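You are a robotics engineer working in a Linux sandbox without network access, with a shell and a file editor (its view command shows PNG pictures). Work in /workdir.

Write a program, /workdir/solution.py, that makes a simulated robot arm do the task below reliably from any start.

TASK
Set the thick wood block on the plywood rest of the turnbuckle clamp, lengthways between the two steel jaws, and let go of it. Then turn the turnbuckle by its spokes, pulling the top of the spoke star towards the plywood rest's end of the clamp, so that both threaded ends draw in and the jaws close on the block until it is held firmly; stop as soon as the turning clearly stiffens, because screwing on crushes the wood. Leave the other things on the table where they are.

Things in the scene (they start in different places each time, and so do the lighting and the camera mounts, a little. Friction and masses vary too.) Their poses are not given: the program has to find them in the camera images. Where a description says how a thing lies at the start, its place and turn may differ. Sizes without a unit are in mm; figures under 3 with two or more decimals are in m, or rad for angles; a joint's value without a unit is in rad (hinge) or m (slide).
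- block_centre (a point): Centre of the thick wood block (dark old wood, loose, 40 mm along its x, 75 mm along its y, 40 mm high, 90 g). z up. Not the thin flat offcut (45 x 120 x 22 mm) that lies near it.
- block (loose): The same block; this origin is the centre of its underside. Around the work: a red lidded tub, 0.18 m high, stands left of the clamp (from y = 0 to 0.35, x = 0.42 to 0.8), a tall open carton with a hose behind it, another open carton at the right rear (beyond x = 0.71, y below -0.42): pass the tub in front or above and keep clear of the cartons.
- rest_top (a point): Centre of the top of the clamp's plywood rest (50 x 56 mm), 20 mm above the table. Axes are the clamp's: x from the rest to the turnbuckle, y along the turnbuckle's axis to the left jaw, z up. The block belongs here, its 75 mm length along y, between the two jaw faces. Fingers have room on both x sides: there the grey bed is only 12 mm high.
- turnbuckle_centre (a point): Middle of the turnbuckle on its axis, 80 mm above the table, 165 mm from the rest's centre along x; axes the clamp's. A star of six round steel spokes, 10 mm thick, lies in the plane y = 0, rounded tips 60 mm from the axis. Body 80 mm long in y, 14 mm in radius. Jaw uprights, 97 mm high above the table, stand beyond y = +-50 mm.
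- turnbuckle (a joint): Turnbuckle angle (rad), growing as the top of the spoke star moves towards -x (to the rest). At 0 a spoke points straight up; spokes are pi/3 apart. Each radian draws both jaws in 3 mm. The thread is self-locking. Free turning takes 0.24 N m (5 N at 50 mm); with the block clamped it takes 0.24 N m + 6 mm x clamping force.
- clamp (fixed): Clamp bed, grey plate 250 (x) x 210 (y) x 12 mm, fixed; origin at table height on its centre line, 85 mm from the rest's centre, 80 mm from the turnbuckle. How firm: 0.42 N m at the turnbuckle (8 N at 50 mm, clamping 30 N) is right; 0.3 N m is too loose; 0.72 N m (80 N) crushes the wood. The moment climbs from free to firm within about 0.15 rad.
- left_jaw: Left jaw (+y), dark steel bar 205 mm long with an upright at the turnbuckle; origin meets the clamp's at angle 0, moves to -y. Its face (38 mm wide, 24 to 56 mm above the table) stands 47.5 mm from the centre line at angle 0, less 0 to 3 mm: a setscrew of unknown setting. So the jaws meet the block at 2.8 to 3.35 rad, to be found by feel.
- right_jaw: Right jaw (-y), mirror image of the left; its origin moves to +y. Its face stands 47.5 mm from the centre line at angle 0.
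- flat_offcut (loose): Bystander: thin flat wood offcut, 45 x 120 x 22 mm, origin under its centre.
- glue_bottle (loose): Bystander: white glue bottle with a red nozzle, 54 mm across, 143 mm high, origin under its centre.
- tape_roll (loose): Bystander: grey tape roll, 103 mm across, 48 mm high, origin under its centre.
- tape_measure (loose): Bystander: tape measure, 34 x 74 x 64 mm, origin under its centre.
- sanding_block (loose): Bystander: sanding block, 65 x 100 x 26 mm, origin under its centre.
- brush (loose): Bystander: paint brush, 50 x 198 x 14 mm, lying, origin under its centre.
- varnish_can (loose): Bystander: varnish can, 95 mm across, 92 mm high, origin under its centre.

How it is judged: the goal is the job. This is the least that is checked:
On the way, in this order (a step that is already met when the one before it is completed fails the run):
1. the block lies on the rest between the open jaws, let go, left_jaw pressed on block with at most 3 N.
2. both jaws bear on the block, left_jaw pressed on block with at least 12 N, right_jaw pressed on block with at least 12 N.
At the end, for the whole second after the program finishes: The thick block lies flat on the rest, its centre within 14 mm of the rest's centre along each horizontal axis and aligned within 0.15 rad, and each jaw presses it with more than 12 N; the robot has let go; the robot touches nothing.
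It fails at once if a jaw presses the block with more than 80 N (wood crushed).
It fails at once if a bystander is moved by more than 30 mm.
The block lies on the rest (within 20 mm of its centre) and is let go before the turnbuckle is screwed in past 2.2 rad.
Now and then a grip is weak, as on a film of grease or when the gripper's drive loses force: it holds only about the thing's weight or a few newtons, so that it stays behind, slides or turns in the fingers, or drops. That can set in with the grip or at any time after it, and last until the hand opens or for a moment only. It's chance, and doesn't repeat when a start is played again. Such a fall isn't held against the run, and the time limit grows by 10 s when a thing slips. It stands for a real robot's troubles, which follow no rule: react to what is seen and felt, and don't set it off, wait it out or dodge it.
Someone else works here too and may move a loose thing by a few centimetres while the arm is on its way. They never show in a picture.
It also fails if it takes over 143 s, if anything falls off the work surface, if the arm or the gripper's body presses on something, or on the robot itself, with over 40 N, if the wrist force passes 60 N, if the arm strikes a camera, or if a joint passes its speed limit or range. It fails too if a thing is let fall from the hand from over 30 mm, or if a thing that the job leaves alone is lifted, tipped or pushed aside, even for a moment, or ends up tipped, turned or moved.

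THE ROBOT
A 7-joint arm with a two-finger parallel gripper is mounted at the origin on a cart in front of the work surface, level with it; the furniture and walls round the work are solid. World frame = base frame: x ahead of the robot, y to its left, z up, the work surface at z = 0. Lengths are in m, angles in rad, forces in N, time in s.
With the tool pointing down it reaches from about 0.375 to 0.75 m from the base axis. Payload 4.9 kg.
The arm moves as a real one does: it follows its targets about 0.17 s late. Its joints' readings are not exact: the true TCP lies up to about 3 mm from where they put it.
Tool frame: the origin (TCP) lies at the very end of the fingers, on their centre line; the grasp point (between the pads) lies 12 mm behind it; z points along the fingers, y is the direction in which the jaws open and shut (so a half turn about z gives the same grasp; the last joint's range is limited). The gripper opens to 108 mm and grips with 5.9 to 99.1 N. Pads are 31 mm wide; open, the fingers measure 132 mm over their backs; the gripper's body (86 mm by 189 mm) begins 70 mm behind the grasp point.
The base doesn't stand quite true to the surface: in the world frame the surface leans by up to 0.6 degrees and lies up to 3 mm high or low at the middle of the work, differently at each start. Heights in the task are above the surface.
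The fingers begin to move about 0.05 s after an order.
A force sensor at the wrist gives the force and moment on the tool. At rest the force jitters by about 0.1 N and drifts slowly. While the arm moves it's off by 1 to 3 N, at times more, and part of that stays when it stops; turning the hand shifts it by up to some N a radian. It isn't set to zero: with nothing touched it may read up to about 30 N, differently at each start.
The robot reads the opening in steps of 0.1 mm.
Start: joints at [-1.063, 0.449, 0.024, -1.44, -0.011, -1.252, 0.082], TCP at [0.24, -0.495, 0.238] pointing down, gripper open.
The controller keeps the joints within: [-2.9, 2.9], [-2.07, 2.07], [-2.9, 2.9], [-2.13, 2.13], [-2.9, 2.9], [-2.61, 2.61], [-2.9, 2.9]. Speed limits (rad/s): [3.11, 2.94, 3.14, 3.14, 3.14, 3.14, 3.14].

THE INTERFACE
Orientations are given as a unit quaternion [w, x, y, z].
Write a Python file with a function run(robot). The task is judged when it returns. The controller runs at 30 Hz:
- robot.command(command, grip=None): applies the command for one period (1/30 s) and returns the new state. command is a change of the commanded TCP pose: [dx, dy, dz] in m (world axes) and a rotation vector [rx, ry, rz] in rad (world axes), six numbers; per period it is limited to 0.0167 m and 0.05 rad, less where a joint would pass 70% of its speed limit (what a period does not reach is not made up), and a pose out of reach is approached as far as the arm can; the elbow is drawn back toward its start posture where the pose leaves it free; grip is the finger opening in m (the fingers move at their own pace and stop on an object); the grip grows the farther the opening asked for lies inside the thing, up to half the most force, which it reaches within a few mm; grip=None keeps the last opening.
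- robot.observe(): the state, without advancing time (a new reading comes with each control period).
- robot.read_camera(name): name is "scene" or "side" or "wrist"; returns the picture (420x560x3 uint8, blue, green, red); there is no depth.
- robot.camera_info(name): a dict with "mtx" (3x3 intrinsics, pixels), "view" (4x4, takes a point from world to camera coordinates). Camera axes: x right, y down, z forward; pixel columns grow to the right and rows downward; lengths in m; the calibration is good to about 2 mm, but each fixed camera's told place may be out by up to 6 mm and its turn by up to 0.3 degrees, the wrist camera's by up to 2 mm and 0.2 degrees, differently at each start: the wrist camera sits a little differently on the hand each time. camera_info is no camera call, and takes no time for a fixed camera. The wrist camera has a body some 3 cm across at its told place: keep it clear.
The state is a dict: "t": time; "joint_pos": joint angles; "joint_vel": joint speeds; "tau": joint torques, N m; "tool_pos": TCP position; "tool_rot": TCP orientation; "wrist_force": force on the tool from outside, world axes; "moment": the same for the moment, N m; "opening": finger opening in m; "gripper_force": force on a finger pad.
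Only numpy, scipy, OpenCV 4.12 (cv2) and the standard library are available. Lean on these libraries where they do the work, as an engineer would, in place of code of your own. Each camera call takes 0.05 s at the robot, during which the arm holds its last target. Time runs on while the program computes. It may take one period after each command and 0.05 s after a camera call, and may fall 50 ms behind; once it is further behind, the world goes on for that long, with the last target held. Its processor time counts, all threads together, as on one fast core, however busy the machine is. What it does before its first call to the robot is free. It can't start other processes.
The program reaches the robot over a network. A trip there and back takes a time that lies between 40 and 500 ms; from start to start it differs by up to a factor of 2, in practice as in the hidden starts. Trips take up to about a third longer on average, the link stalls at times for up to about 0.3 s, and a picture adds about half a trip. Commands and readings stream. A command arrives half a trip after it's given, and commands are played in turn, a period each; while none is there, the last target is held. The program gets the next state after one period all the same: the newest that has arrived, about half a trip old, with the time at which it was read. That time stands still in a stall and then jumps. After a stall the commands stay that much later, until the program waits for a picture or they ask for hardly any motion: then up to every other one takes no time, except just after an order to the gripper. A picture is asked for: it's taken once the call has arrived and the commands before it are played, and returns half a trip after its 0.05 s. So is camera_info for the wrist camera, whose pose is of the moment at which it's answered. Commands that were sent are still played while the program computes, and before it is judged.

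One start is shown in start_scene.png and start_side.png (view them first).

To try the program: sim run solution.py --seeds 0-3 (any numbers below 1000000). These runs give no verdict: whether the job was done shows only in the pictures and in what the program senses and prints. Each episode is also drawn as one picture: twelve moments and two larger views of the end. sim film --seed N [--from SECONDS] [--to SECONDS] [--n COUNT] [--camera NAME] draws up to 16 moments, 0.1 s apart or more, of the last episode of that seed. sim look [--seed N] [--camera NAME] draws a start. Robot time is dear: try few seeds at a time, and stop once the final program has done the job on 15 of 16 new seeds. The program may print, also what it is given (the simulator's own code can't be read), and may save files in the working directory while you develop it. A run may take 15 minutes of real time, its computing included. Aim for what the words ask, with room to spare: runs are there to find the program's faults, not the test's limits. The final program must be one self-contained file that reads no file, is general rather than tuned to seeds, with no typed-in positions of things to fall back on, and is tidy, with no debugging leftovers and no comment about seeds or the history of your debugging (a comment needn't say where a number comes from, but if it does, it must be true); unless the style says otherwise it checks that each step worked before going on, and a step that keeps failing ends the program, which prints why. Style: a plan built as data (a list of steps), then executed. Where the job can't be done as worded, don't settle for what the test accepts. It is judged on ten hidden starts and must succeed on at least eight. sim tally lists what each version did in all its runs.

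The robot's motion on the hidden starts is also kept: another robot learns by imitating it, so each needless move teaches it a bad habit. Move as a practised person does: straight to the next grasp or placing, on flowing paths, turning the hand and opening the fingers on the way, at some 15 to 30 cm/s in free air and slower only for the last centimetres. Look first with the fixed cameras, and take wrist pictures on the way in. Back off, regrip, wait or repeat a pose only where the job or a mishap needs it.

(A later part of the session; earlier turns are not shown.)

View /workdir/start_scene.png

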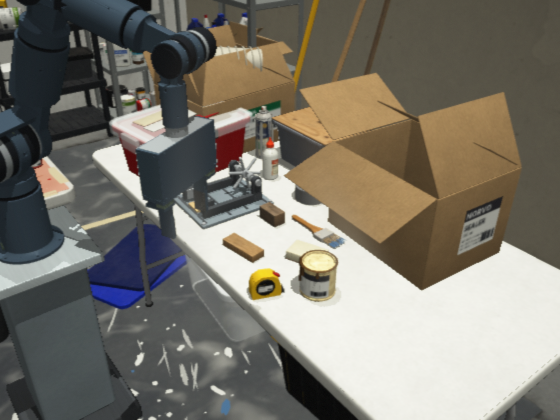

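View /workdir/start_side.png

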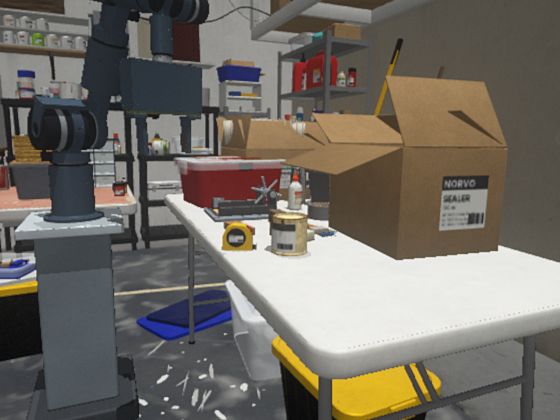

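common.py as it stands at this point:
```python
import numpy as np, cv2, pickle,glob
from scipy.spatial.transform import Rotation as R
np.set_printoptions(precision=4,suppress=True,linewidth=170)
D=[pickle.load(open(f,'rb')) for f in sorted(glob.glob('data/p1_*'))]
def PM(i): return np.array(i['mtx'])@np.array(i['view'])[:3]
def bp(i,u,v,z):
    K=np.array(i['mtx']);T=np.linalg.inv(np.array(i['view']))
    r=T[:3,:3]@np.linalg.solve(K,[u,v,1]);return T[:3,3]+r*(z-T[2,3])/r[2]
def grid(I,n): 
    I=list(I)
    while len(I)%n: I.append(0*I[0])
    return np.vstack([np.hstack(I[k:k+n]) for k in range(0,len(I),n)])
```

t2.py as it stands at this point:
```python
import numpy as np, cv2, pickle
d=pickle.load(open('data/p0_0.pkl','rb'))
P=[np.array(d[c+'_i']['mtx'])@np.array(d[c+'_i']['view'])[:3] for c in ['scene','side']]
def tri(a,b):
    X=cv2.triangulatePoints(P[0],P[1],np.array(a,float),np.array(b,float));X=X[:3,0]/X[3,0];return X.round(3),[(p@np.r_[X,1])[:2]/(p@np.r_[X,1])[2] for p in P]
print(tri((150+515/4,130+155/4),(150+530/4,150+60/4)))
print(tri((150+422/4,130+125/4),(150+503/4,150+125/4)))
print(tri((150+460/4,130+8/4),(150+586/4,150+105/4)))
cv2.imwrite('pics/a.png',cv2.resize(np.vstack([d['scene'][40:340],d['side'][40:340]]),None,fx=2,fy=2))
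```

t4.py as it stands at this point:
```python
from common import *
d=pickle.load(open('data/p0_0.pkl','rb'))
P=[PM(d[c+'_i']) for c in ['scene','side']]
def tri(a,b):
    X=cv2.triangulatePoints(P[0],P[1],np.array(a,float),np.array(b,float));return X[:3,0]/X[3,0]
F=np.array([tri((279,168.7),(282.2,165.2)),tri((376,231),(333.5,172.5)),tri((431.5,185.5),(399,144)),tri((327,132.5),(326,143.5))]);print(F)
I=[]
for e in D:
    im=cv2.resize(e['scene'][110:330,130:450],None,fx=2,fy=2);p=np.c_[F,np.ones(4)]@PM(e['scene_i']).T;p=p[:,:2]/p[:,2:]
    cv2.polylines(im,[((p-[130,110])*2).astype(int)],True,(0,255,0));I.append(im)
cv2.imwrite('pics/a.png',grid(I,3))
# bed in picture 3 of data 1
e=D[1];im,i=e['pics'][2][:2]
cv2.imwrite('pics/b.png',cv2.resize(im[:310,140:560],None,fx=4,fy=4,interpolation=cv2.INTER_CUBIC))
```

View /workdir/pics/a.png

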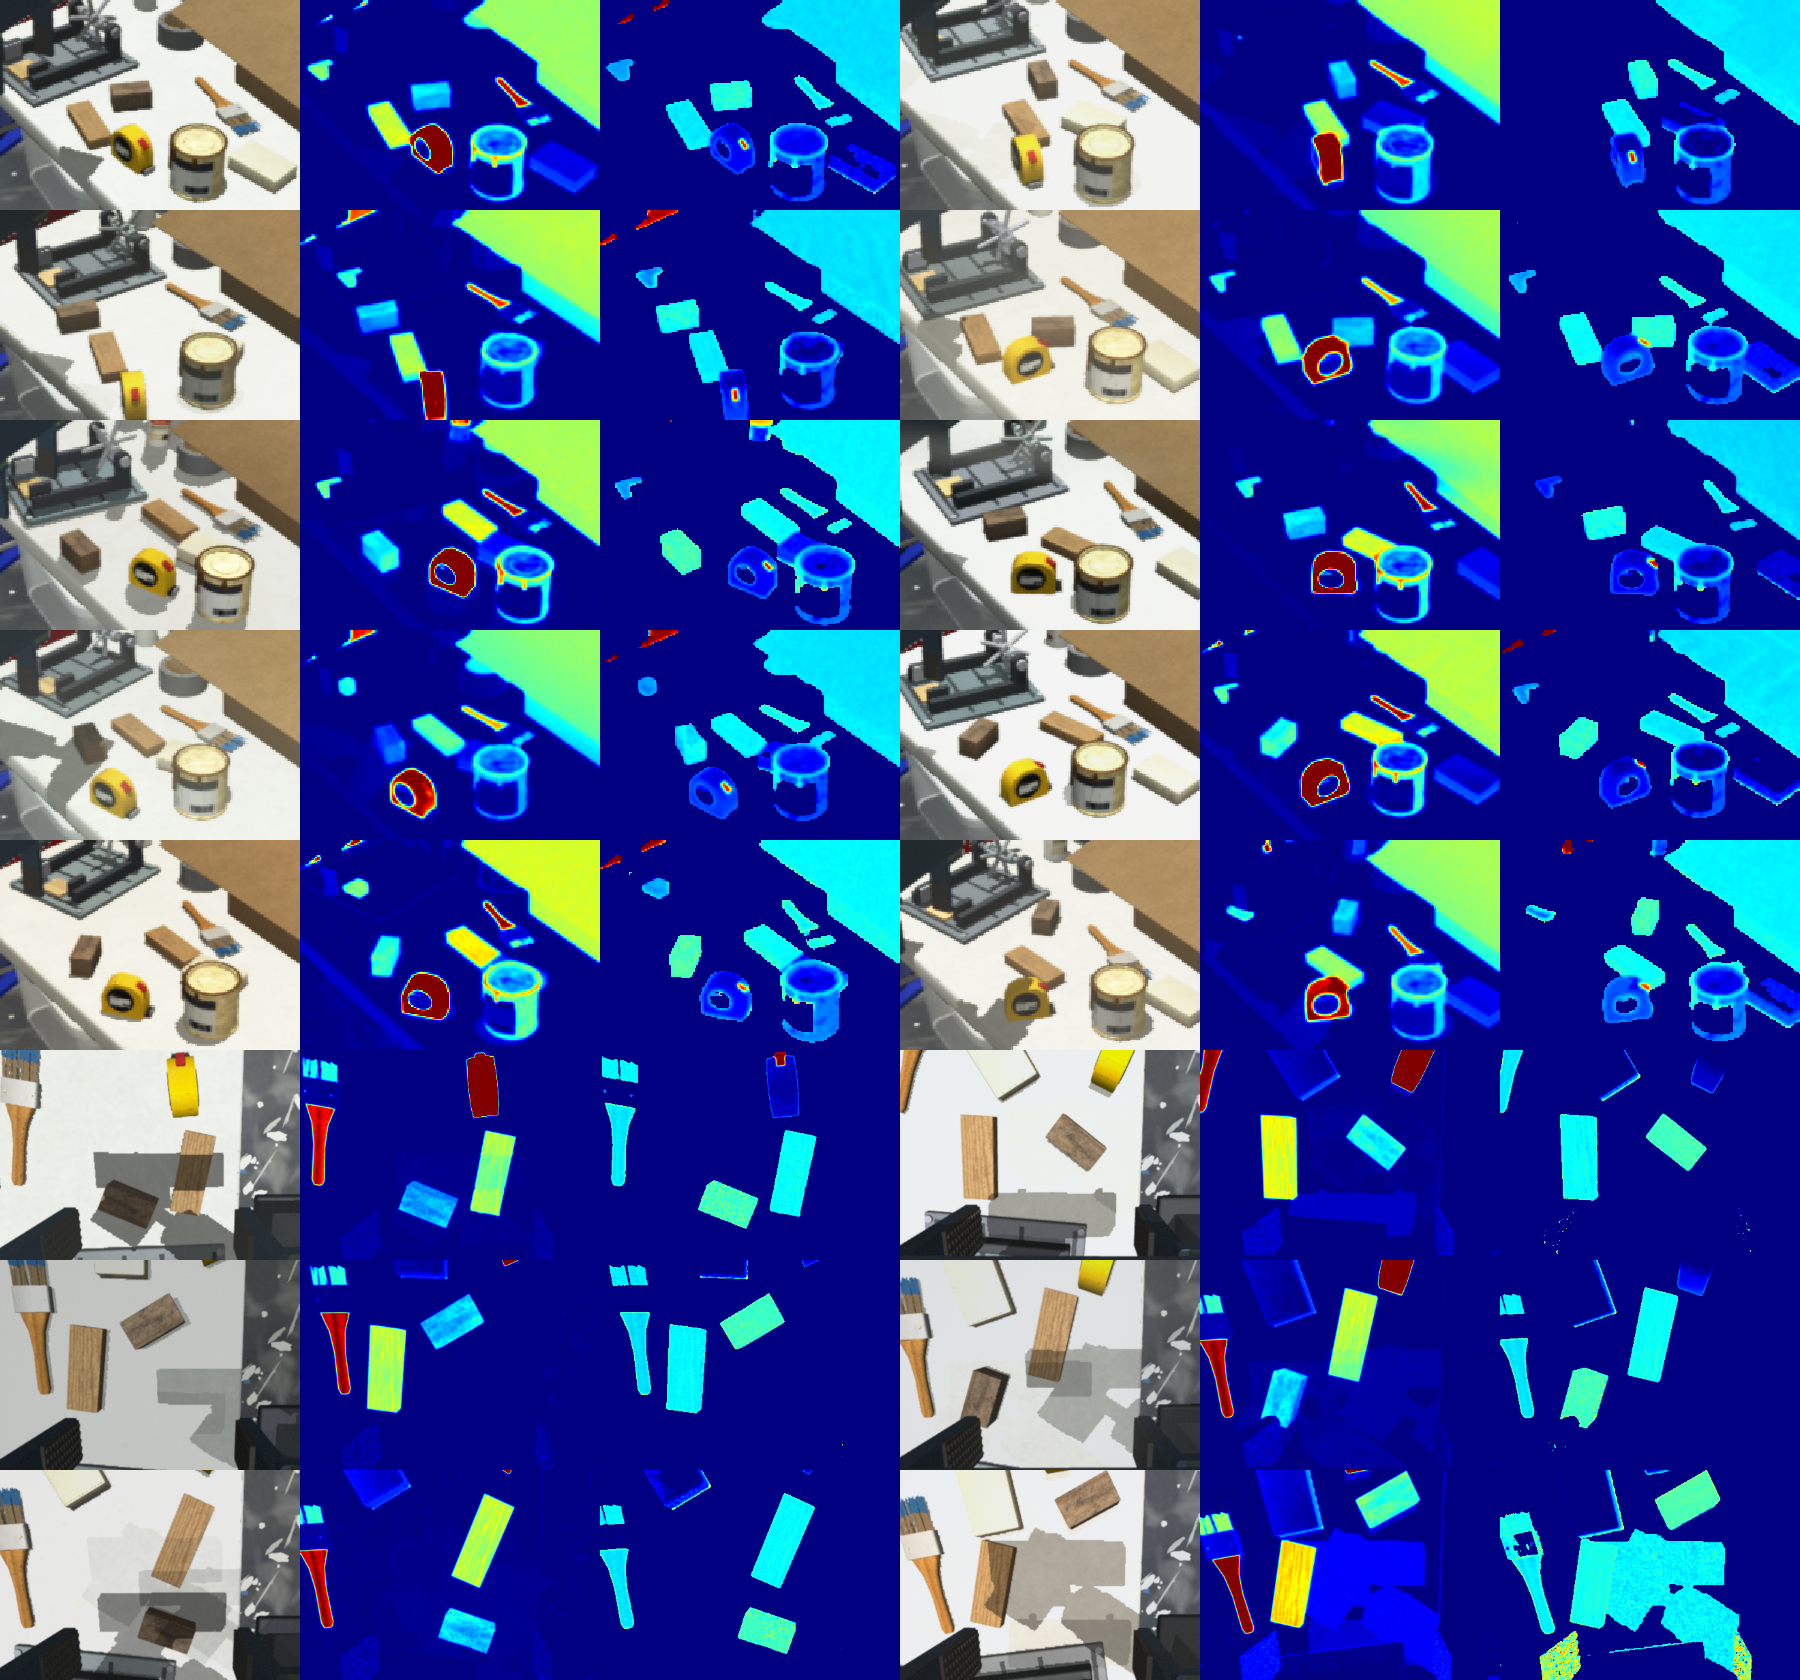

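```bash
cd /workdir; cat > part_vision.py <<'E'
"""Set the thick wood block in the turnbuckle clamp and screw the jaws onto it, by sight and feel.

The job is the list PLAN at the end of this file; run() executes it step by step.
Units are m, rad, N and s unless a name or a comment says mm.
"""
import itertools
from collections import deque, namedtuple

import cv2
import numpy as np
from scipy.ndimage import map_coordinates
from scipy.optimize import least_squares
from scipy.spatial.transform import Rotation

cv2.setNumThreads(1)

# ---------------------------------------------------------------- shapes

BLOCK_HALF = np.array([0.020, 0.0375, 0.020])
REST_TOP = np.array([-0.085, 0.0, 0.020])   # clamp frame
HUB = np.array([0.080, 0.0, 0.080])         # clamp frame
SPOKE_STEP = np.pi / 3
SPOKE_RADIUS = 0.005
TIP_ORBIT = 0.055                           # axis to the centre of a spoke's rounded tip
JAW_LEAD = 0.003                            # travel of each jaw per radian
CORNERS = np.array(list(itertools.product((-1, 1), repeat=3)), float)


def box(x, y, z):
    """Low and high corner of a box whose extents are given in mm."""
    return np.sort(np.array([x, y, z], float)).T / 1000


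# The clamp at angle 0: (box, side of the jaw that carries it or 0, whether its edges are crisp).
CLAMP_PARTS = [(box((-129, 119), (-104, 104), (0, 12)), 0, True),
               (box((-110, -60), (-28, 28), (12, 20)), 0, True)]
CLAMP_PARTS += [(box((x - 3.5, x + 3.5), (-95, 95), (12, 12)), 0, True) for x in (-30, 30)]
for _side in (-1, 1):
    CLAMP_PARTS += [(box((-105, 95), (62.5 * _side, 77.5 * _side), (12, 42)), _side, True),
                    (box((-105, -65), (46 * _side, 63 * _side), (20, 56)), _side, False),
                    (box((62, 98), (58 * _side, 88 * _side), (12, 97)), _side, False)]
CLAMP_PARTS += [(box((66, 94), (-60, 60), (66, 94)), 0, False),
                (box((20, 140), (-5, 5), (20, 140)), 0, False)]


def frame(position, rotation):
    matrix = np.eye(4)
    matrix[:3, :3] = rotation.as_matrix()
    matrix[:3, 3] = position
    return matrix


def shifted(base, change):
    """base moved by [dx, dy, dz, rx, ry, rz] in its own axes."""
    return base @ frame(change[:3], Rotation.from_rotvec(change[3:6]))


def upright(x, y, z, yaw):
    return frame([x, y, z], Rotation.from_euler("z", yaw))


def apply(matrix, points):
    return np.asarray(points) @ matrix[:3, :3].T + matrix[:3, 3]


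def heading(matrix):
    return np.arctan2(matrix[1, 0], matrix[0, 0])


def wrap(angle, period):
    """The equivalent of angle that is nearest to zero."""
    return (angle + period / 2) % period - period / 2


def spoke_axis(lean):
    """Direction, in the clamp frame, of a spoke that leans from straight up towards the rest."""
    return np.stack([-np.sin(lean), np.zeros_like(lean), np.cos(lean)], -1)


# ---------------------------------------------------------------- vision

class View:
    """A picture with its calibration and a mask of the pixels that the hand leaves free."""

    def __init__(self, image, intrinsics, world_to_camera):
        self.image = image.astype(np.float32)
        self.projection = np.asarray(intrinsics) @ np.asarray(world_to_camera)[:3]
        self.eye = np.linalg.inv(world_to_camera)[:3, 3]
        self.free = np.zeros(image.shape[:2], np.uint8)
        self.free[3:-3, 3:-3] = 1
        self.shade = np.log(cv2.GaussianBlur(self.image.mean(2), (0, 0), 0.8) + 15)

    def project(self, points):
        pixels = apply(self.projection, points)
        return pixels[..., :2] / pixels[..., 2:]

    def on_plane(self, pixel, height):
        ray = np.linalg.solve(self.projection[:, :3], [*pixel, 1.0])
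        return self.eye + ray * (height - self.eye[2]) / ray[2]

    def silhouette(self, points):
        mask = np.zeros_like(self.free)
        hull = cv2.convexHull(np.round(self.project(points) * 16).astype(np.int32))
        return cv2.fillConvexPoly(mask, hull, 1, shift=4)

    def hide(self, points):
        self.free[cv2.dilate(self.silhouette(points), np.ones((7, 7), np.uint8)) > 0] = 0

    def is_free(self, pixels):
        return sample(self.free, pixels, order=0, mode="constant") > 0

    def edge_strength(self, pixels, normals):
        return np.abs(sample(self.shade, pixels + normals) - sample(self.shade, pixels - normals))

    def normals(self, points, tangents):
        along = self.project(points + 0.001 * tangents) - self.project(points)
        return along[..., ::-1] * [-1, 1] / (np.linalg.norm(along, axis=-1, keepdims=True) + 1e-9)


def sample(image, pixels, order=1, mode="nearest"):
    return map_coordinates(image, [pixels[..., 1], pixels[..., 0]], order=order, mode=mode)


def block_corners(pose):
    return apply(pose, CORNERS * BLOCK_HALF)


def wood_patches(view):
    """Yield (mask, redness) for connected patches that have about the block's brown."""
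    colour = cv2.GaussianBlur(view.image, (0, 0), 0.8)
    floor = colour.min(2)
    white = colour[floor >= np.percentile(floor[::4, ::4], 90)].mean(0)
    blue, green, red = cv2.split(np.log(colour * (255 / white) + 6))
    warmth, blush = red - blue, red - green
    brown = (blush > 0.07) & (blush > 0.3 * warmth) & (blush < 0.8 * warmth) & (view.free > 0)
    seen = []
    for most_warmth in (0.7, 0.55, 0.42):
        mask = (brown & (warmth < most_warmth)).astype(np.uint8)
        mask = cv2.morphologyEx(mask, cv2.MORPH_OPEN, np.ones((3, 3), np.uint8))
        count, labels, stats, centres = cv2.connectedComponentsWithStats(mask, connectivity=4)
        for k in range(1, count):
            area = stats[k, cv2.CC_STAT_AREA]
            if area < 120 or any(abs(area - a) < 0.05 * a and np.hypot(*(centres[k] - c)) < 3 for a, c in seen):
                continue
            seen.append((area, centres[k]))
            patch = labels == k
            yield patch.astype(np.uint8), centres[k], blush[patch].mean() / warmth[patch].mean()


def fit_silhouette(view, patch, guesses, spread):
    """Fit the block's outline to a patch; spread says how far each of its six coordinates may stray.

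    Returns the best (overlap of the two shapes, pose) over the guesses.
    """
    outline = max(cv2.findContours(patch, cv2.RETR_EXTERNAL, cv2.CHAIN_APPROX_NONE)[0], key=len)
    patch = cv2.drawContours(np.zeros_like(patch), [outline], 0, 1, cv2.FILLED) & view.free
    outline = outline[:, 0]
    outline = outline[cv2.erode(view.free, np.ones((5, 5), np.uint8))[outline[:, 1], outline[:, 0]] > 0]
    outline = outline[::len(outline) // 80 + 1]
    spread = np.asarray(spread, float)
    loose = np.eye(6)[spread > 0] * spread

    def overlap(pose):
        shape = view.silhouette(block_corners(pose)) & view.free
        return cv2.countNonZero(shape & patch) / max(cv2.countNonZero(shape | patch), 1)

    def misfit(change, guess):
        pixels = view.project(block_corners(shifted(guess, change @ loose)))
        hull = pixels[cv2.convexHull(pixels.astype(np.float32), returnPoints=False)[:, 0]]
        sides = np.roll(hull, -1, 0) - hull
        outward = sides[:, ::-1] * [1, -1] / np.linalg.norm(sides, axis=1, keepdims=True)
        return np.r_[(outline @ outward.T - (hull * outward).sum(1)).max(1) + 0.5, change]

    fits = []
    for guess in sorted(guesses, key=overlap)[-2:]:
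        change = least_squares(misfit, np.zeros(len(loose)), args=(guess,), loss="soft_l1",
                               ftol=1e-3, max_nfev=20).x
        pose = shifted(guess, change @ loose)
        fits.append((overlap(pose), pose))
    return max(fits, key=lambda fit: fit[0])


def find_lying_block(view, floor=0.0, near=None, radius=0.0):
    """Pose of the block's centre, lying on a surface at height floor, or None if it is not seen."""
    best_score, best = 0.0, None
    for patch, pixel, redness in wood_patches(view):
        centre = view.on_plane(pixel, floor + BLOCK_HALF[2])
        if not (centre[0] > 0.3 and np.hypot(*centre[:2]) < 0.82):
            continue
        if near is not None and np.hypot(*(centre - near)[:2]) > radius:
            continue
        guesses = [upright(*centre, yaw) for yaw in np.arange(8) * np.pi / 8]
        if not 0.45 < patch.sum() / max(view.silhouette(block_corners(guesses[0])).sum(), 1) < 1.6:
            continue
        overlap, pose = fit_silhouette(view, patch, guesses, [0.03, 0.03, 0, 0, 0, 1.0])
        score = overlap + 3 * min(redness - 0.42, 0)    # the offcut's brown is yellower than the block's
        if score > max(best_score, 0.65):
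            best_score, best = score, pose
    return best


def clamp_edges():
    """Points along the clamp's crisp edges, with their directions and the jaw they move with."""
    points, tangents, sides = [], [], []
    for (low, high), side, crisp in CLAMP_PARTS:
        for axis in (0, 1) if crisp else ():
            count = int((high[axis] - low[axis]) / 0.006)
            for across in (low[1 - axis], high[1 - axis]):
                for height in {low[2], high[2]}:
                    line = np.full((count, 3), height)
                    line[:, axis] = np.linspace(low[axis], high[axis], count + 2)[1:-1]
                    line[:, 1 - axis] = across
                    points += list(line)
                    tangents += [np.eye(3)[axis]] * count
                    sides += [side] * count
    return np.array(points), np.array(tangents), np.array(sides)


CLAMP_EDGES = clamp_edges()


def drawn_in(sides, angle):
    return np.multiply.outer(sides, [0, -JAW_LEAD * angle, 0])


def visible_edges(view, pose, angle):
    """The edge points that no part of the clamp hides from the camera."""
    points, tangents, sides = CLAMP_EDGES
    placed = points + drawn_in(sides, angle)
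    rays = apply(np.linalg.inv(pose), view.eye) - placed
    boxes = np.array([part + drawn_in(side, angle) for part, side, _ in CLAMP_PARTS])
    cuts = (boxes[:, :, None] - placed) / (rays + 1e-12)
    enter, leave = cuts.min(1).max(-1), cuts.max(1).min(-1)
    seen = ~(leave > np.maximum(enter, 0) + 1e-4).any(0)
    return points[seen], tangents[seen], sides[seen]


def match_clamp(view, centre, reach, yaws, cell):
    """Rough clamp pose: slide its edge pattern over the picture, warped to a view from above."""
    height, margin = centre[2] + 0.012, int(0.2 / cell)
    half = margin + int(reach / cell)
    steps = np.arange(-half, half + 1) * cell
    ground = np.stack([*np.meshgrid(centre[0] + steps, centre[1] + steps), np.full((len(steps),) * 2, height)], -1)
    pixels = view.project(ground).astype(np.float32)
    above = cv2.remap(view.shade, pixels, None, cv2.INTER_LINEAR)
    free = cv2.erode(cv2.remap(view.free, pixels, None, cv2.INTER_NEAREST), np.ones((3, 3), np.uint8))
    slope = cv2.Sobel(above, cv2.CV_32F, 1, 0) + 1j * cv2.Sobel(above, cv2.CV_32F, 0, 1)
    lines = free * slope ** 2 / (np.abs(slope) ** 2 + 0.25)     # squaring drops an edge's polarity
    lines = cv2.GaussianBlur(np.dstack([lines.real, lines.imag]).astype(np.float32), (0, 0), 0.8)
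    matches = []
    for yaw in yaws:
        pose = upright(*centre, yaw)
        points, tangents, sides = visible_edges(view, pose, 0.7)
        rays = apply(pose, points + drawn_in(sides, 0.7)) - view.eye
        flat = view.eye + rays * (height - view.eye[2]) / rays[:, 2:]
        column, row = np.clip(np.round((flat - centre)[:, :2] / cell), -margin, margin).astype(int).T + margin
        pattern = np.zeros((2 * margin + 1, 2 * margin + 1, 2), np.float32)
        pattern[row, column] = np.outer(tangents[:, 1] - tangents[:, 0], [np.cos(2 * yaw), np.sin(2 * yaw)])
        _, score, _, place = cv2.minMaxLoc(cv2.matchTemplate(lines, pattern, cv2.TM_CCORR))
        matches.append((score, upright(*(centre[:2] + (np.array(place) + margin - half) * cell), centre[2], yaw)))
    return max(matches, key=lambda match: match[0])[1]


def fit_clamp(view, guess, angle, spread, searches):
    """Refine the clamp's pose and, from where the jaws stand, its angle.

    Returns both, and the share of the edge points that lie on an edge in the picture.
    """
    points, tangents, sides = visible_edges(view, guess, angle)
    free = view.is_free(view.project(apply(guess, points)))
    points, tangents, sides = points[free], tangents[free], sides[free]
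    normals = view.normals(apply(guess, points), tangents @ guess[:3, :3].T)
    spread, change = np.asarray(spread), np.zeros(7)

    def pixels(change):
        moved = change * spread
        return view.project(apply(shifted(guess, moved), points + drawn_in(sides, angle + moved[6])))

    def misfit(change, found, weight):
        return np.r_[weight * ((pixels(change) - found) * normals).sum(1), change]

    for search in searches:
        offsets = np.arange(-search, search + 0.1, 0.25)
        trials = pixels(change) + offsets[:, None, None] * normals
        strength = view.edge_strength(trials, normals)
        best = (strength * np.exp(-0.5 * (offsets[:, None] / search) ** 2)).argmax(0), np.arange(len(points))
        found = trials[best]
        crisp = (strength[best] > 0.06) & (np.abs(offsets[best[0]]) < search)
        change = least_squares(misfit, change, args=(found, crisp), loss="cauchy", f_scale=0.7,
                               ftol=1e-4, max_nfev=15).x
    agreement = np.mean(crisp & (np.abs(misfit(change, found, 1)[:-7]) < 1))
    return shifted(guess, change * spread), angle + change[6] * spread[6], agreement


def star_scores(view, clamp, phases, shifts):
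    """How well the outline of the upper spokes fits the picture at each phase, at the best pixel shift."""
    leans = wrap(phases[:, None] + np.arange(6) * SPOKE_STEP, 2 * np.pi)
    axes = spoke_axis(leans)[:, :, None] @ clamp[:3, :3].T
    hub = apply(clamp, HUB)
    across = np.cross(axes, view.eye - hub)
    across /= np.linalg.norm(across, axis=-1, keepdims=True)
    ahead = np.cross(view.eye - hub, across)
    ahead /= np.linalg.norm(ahead, axis=-1, keepdims=True)
    radii = np.r_[np.linspace(0.025, 0.05, 5), [TIP_ORBIT] * 7, np.linspace(0.05, 0.025, 5)][:, None]
    around = np.r_[[0] * 5, np.linspace(0, np.pi, 7), [np.pi] * 5][:, None]
    points = hub + radii * axes + SPOKE_RADIUS * (np.cos(around) * across + np.sin(around) * ahead)
    normals = view.normals(points, np.cos(around) * ahead - np.sin(around) * across)
    pixels = view.project(points)
    weight = np.clip((2.2 - np.abs(leans)) / 0.8, 0, 1)[:, :, None] * view.is_free(pixels)
    scores = [(weight * np.tanh(view.edge_strength(pixels + shift, normals) / 0.25)).sum((1, 2))
              for shift in itertools.product(shifts, repeat=2)]
    return np.max(scores, 0) / np.maximum(weight.sum((1, 2)), 1)
E
cat > t7.py <<'E'
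from common import *
import time
from part_vision import *
def V(im,i): return View(im,i['mtx'],np.array(i['view']))
def T(s): return frame(s['tool_pos'],R.from_quat(s['tool_rot'],scalar_first=True))
def W(p):
    v=V(p[0],p[1]);s=p[3];o=s['opening']*500
    v.free[284:]=0
    for sg in(-1,1):
        lo,hi=box((-16,16),(sg*o,sg*(o+14)),(-82,0));v.hide(apply(T(s),(lo+hi)/2+CORNERS*(hi-lo)/2))
    return v
def draw(v,pose,a,blk=None,sc=1):
    im=cv2.resize(v.image.astype('u1'),None,fx=sc,fy=sc,interpolation=cv2.INTER_CUBIC)
    if pose is not None:
      p,t,s=visible_edges(v,pose,a);px=v.project(apply(pose,p+drawn_in(s,a)))
      for q in px[v.is_free(px)]: cv2.circle(im,tuple(np.round((q+.5)*sc-.5).astype(int)),1,(0,255,0),-1)
    if blk is not None: cv2.polylines(im,[cv2.convexHull(np.round((v.project(block_corners(blk))+.5)*sc-.5).astype('i4'))],True,(0,0,255))
    return im
def ps(m): return None if m is None else np.r_[m[:3,3]*1000,heading(m)].round(3)
if __name__=='__main__':
  I=[];J=[]
  for e in D:
    t=time.process_time();v=V(e['scene'],e['scene_i'])
    b=find_lying_block(v);t1=time.process_time()
    c=match_clamp(v,np.array([0.56,-0.15,0]),0.2,np.arange(-.6,.61,.06),0.004)
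    c,a,g=fit_clamp(v,c,0.7,[.01,.01,1e-4,1e-4,1e-4,.05,.1],[2,1.5,1.5]);t2=time.process_time()
    print('scene',ps(b),ps(c),g,t1-t,t2-t1)
    I.append(draw(v,c,a,b,3)[400:900,420:1060])
    w=W(e['pics'][0]);t=time.process_time();b2=find_lying_block(w);print(' wrist blk',ps(b2),time.process_time()-t)
    for p in e['pics'][1:]:
        t=time.process_time();w=W(p);c2=match_clamp(w,c[:3,3],0.025,heading(c)+np.arange(-.045,.05,.015),0.002)
        c2,a,g=fit_clamp(w,c2,0.7,[.01,.01,.004,.004,.004,.05,1],[4,3,2,2]);t1=time.process_time()
        ph=np.arange(0,SPOKE_STEP,0.02);s1=star_scores(w,c2,ph,[-1,0,1]);s2=star_scores(V(e['side'],e['side_i']),c2,ph,np.arange(-4,4.1,1))
        print(' wrist',ps(c2),c2[2,:2],'%.2f %.2f'%(a,g),'star',ph[s1.argmax()],'%.2f/%.2f'%(s1.max(),np.median(s1)),ph[s2.argmax()],'%.2f/%.2f'%(s2.max(),np.median(s2)),'%.2f %.2f'%(t1-t,time.process_time()-t1))
        J.append(draw(w,c2,a,None,2)[:620])
  cv2.imwrite('pics/a.png',grid(I,3));cv2.imwrite('pics/b.png',grid(J[:6],2))
E
python3 t7.py
```

View /workdir/pics/a.png

View /workdir/pics/b.png

```text
scene [ 526.128 -362.446   20.       0.991] [ 493.203 -164.011   -0.003    0.044] 0.7894736842105263 0.10292009600000007 0.5413794980000002
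 wrist blk [ 514.803 -336.864   20.       1.184] 0.08382721500000034
 wrist [ 498.051 -155.462   -4.222    0.046] [0.0001 0.0008] 1.31 0.84 star 0.22 0.62/0.25 0.2 0.93/0.68 0.20 0.11
 wrist [ 500.624 -158.246    1.407    0.044] [0.0331 0.0128] 1.14 0.92 star 0.18 0.56/0.21 0.2 0.93/0.66 0.28 0.06
scene [ 447.779 -424.369   20.       0.957] [ 571.45  -207.075   -0.004   -0.1  ] 0.8737373737373737 0.07517576000000004 0.4054404410000001
 wrist blk [ 445.181 -426.131   20.       0.905] 0.06978808500000033
 wrist [ 570.766 -205.354   -1.895   -0.085] [-0.0014  0.0251] 1.22 0.87 star 1.0 0.66/0.36 1.0 0.92/0.71 0.20 0.06
 wrist [ 571.883 -208.3     -1.209   -0.087] [0.0008 0.0105] 1.08 0.94 star 1.02 0.52/0.33 1.02 0.89/0.69 0.24 0.13
scene [ 484.333 -454.566   20.       2.201] [ 591.969 -132.566    0.001   -0.104] 0.851010101010101 0.12514093900000045 0.4033587120000002
 wrist blk [ 475.578 -465.705   20.       2.083] 0.06727395299999994
 wrist [ 582.675 -143.994    4.585   -0.087] [-0.033  0.022] 1.56 0.96 star 0.12 0.91/0.21 0.02 0.78/0.67 0.22 0.06
 wrist [ 585.176 -147.124    5.179   -0.091] [0.0033 0.0045] 1.17 0.90 star 0.08 0.61/0.18 1.02 0.78/0.66 0.19 0.06
scene [ 581.225 -354.995   20.       2.636] [ 559.462 -133.883    0.001   -0.192] 0.8976982097186701 0.10746779699999998 0.4897247130000002
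 wrist blk [ 579.532 -360.718   20.      -0.391] 0.07938375800000053
 wrist [ 563.754 -139.775    1.546   -0.171] [-0.0299  0.0255] 1.38 0.97 star 0.72 0.50/0.30 0.84 0.86/0.64 0.19 0.06
 wrist [ 565.998 -142.992    2.811   -0.175] [0.0107 0.0008] 0.67 0.92 star 0.78 0.49/0.18 0.78 0.87/0.60 0.19 0.06
scene [ 462.311 -324.63    20.       1.043] [ 590.713 -182.12     0.      -0.139] 0.8312342569269522 0.13614092400000022 0.5592353369999996
 wrist blk [ 459.716 -327.807   20.       1.234] 0.09671200000000013
 wrist [ 589.79  -182.545    1.902   -0.11 ] [-0.0106  0.0087] 0.31 0.85 star 0.34 0.84/0.23 0.12 0.71/0.61 0.24 0.06
 wrist [ 591.234 -185.519    2.37    -0.111] [0.0049 0.019 ] 0.34 0.89 star 0.24 0.63/0.31 0.22 0.71/0.61 0.19 0.06
scene [ 437.882 -505.087   20.       2.17 ] [ 529.918 -186.108   -0.005    0.122] 0.8553615960099751 0.07177054700000163 0.4543344499999993
 wrist blk [ 429.984 -504.86    20.       2.062] 0.06725594599999951
 wrist [ 522.347 -182.579   -1.247    0.135] [-0.008   0.0109] 0.31 0.88 star 0.24 0.71/0.25 0.22 0.91/0.64 0.22 0.09
 wrist [ 523.843 -185.493    1.2      0.134] [ 0.0007 -0.0002] 0.56 0.86 star 0.2 0.49/0.25 0.18 0.91/0.64 0.22 0.06
```

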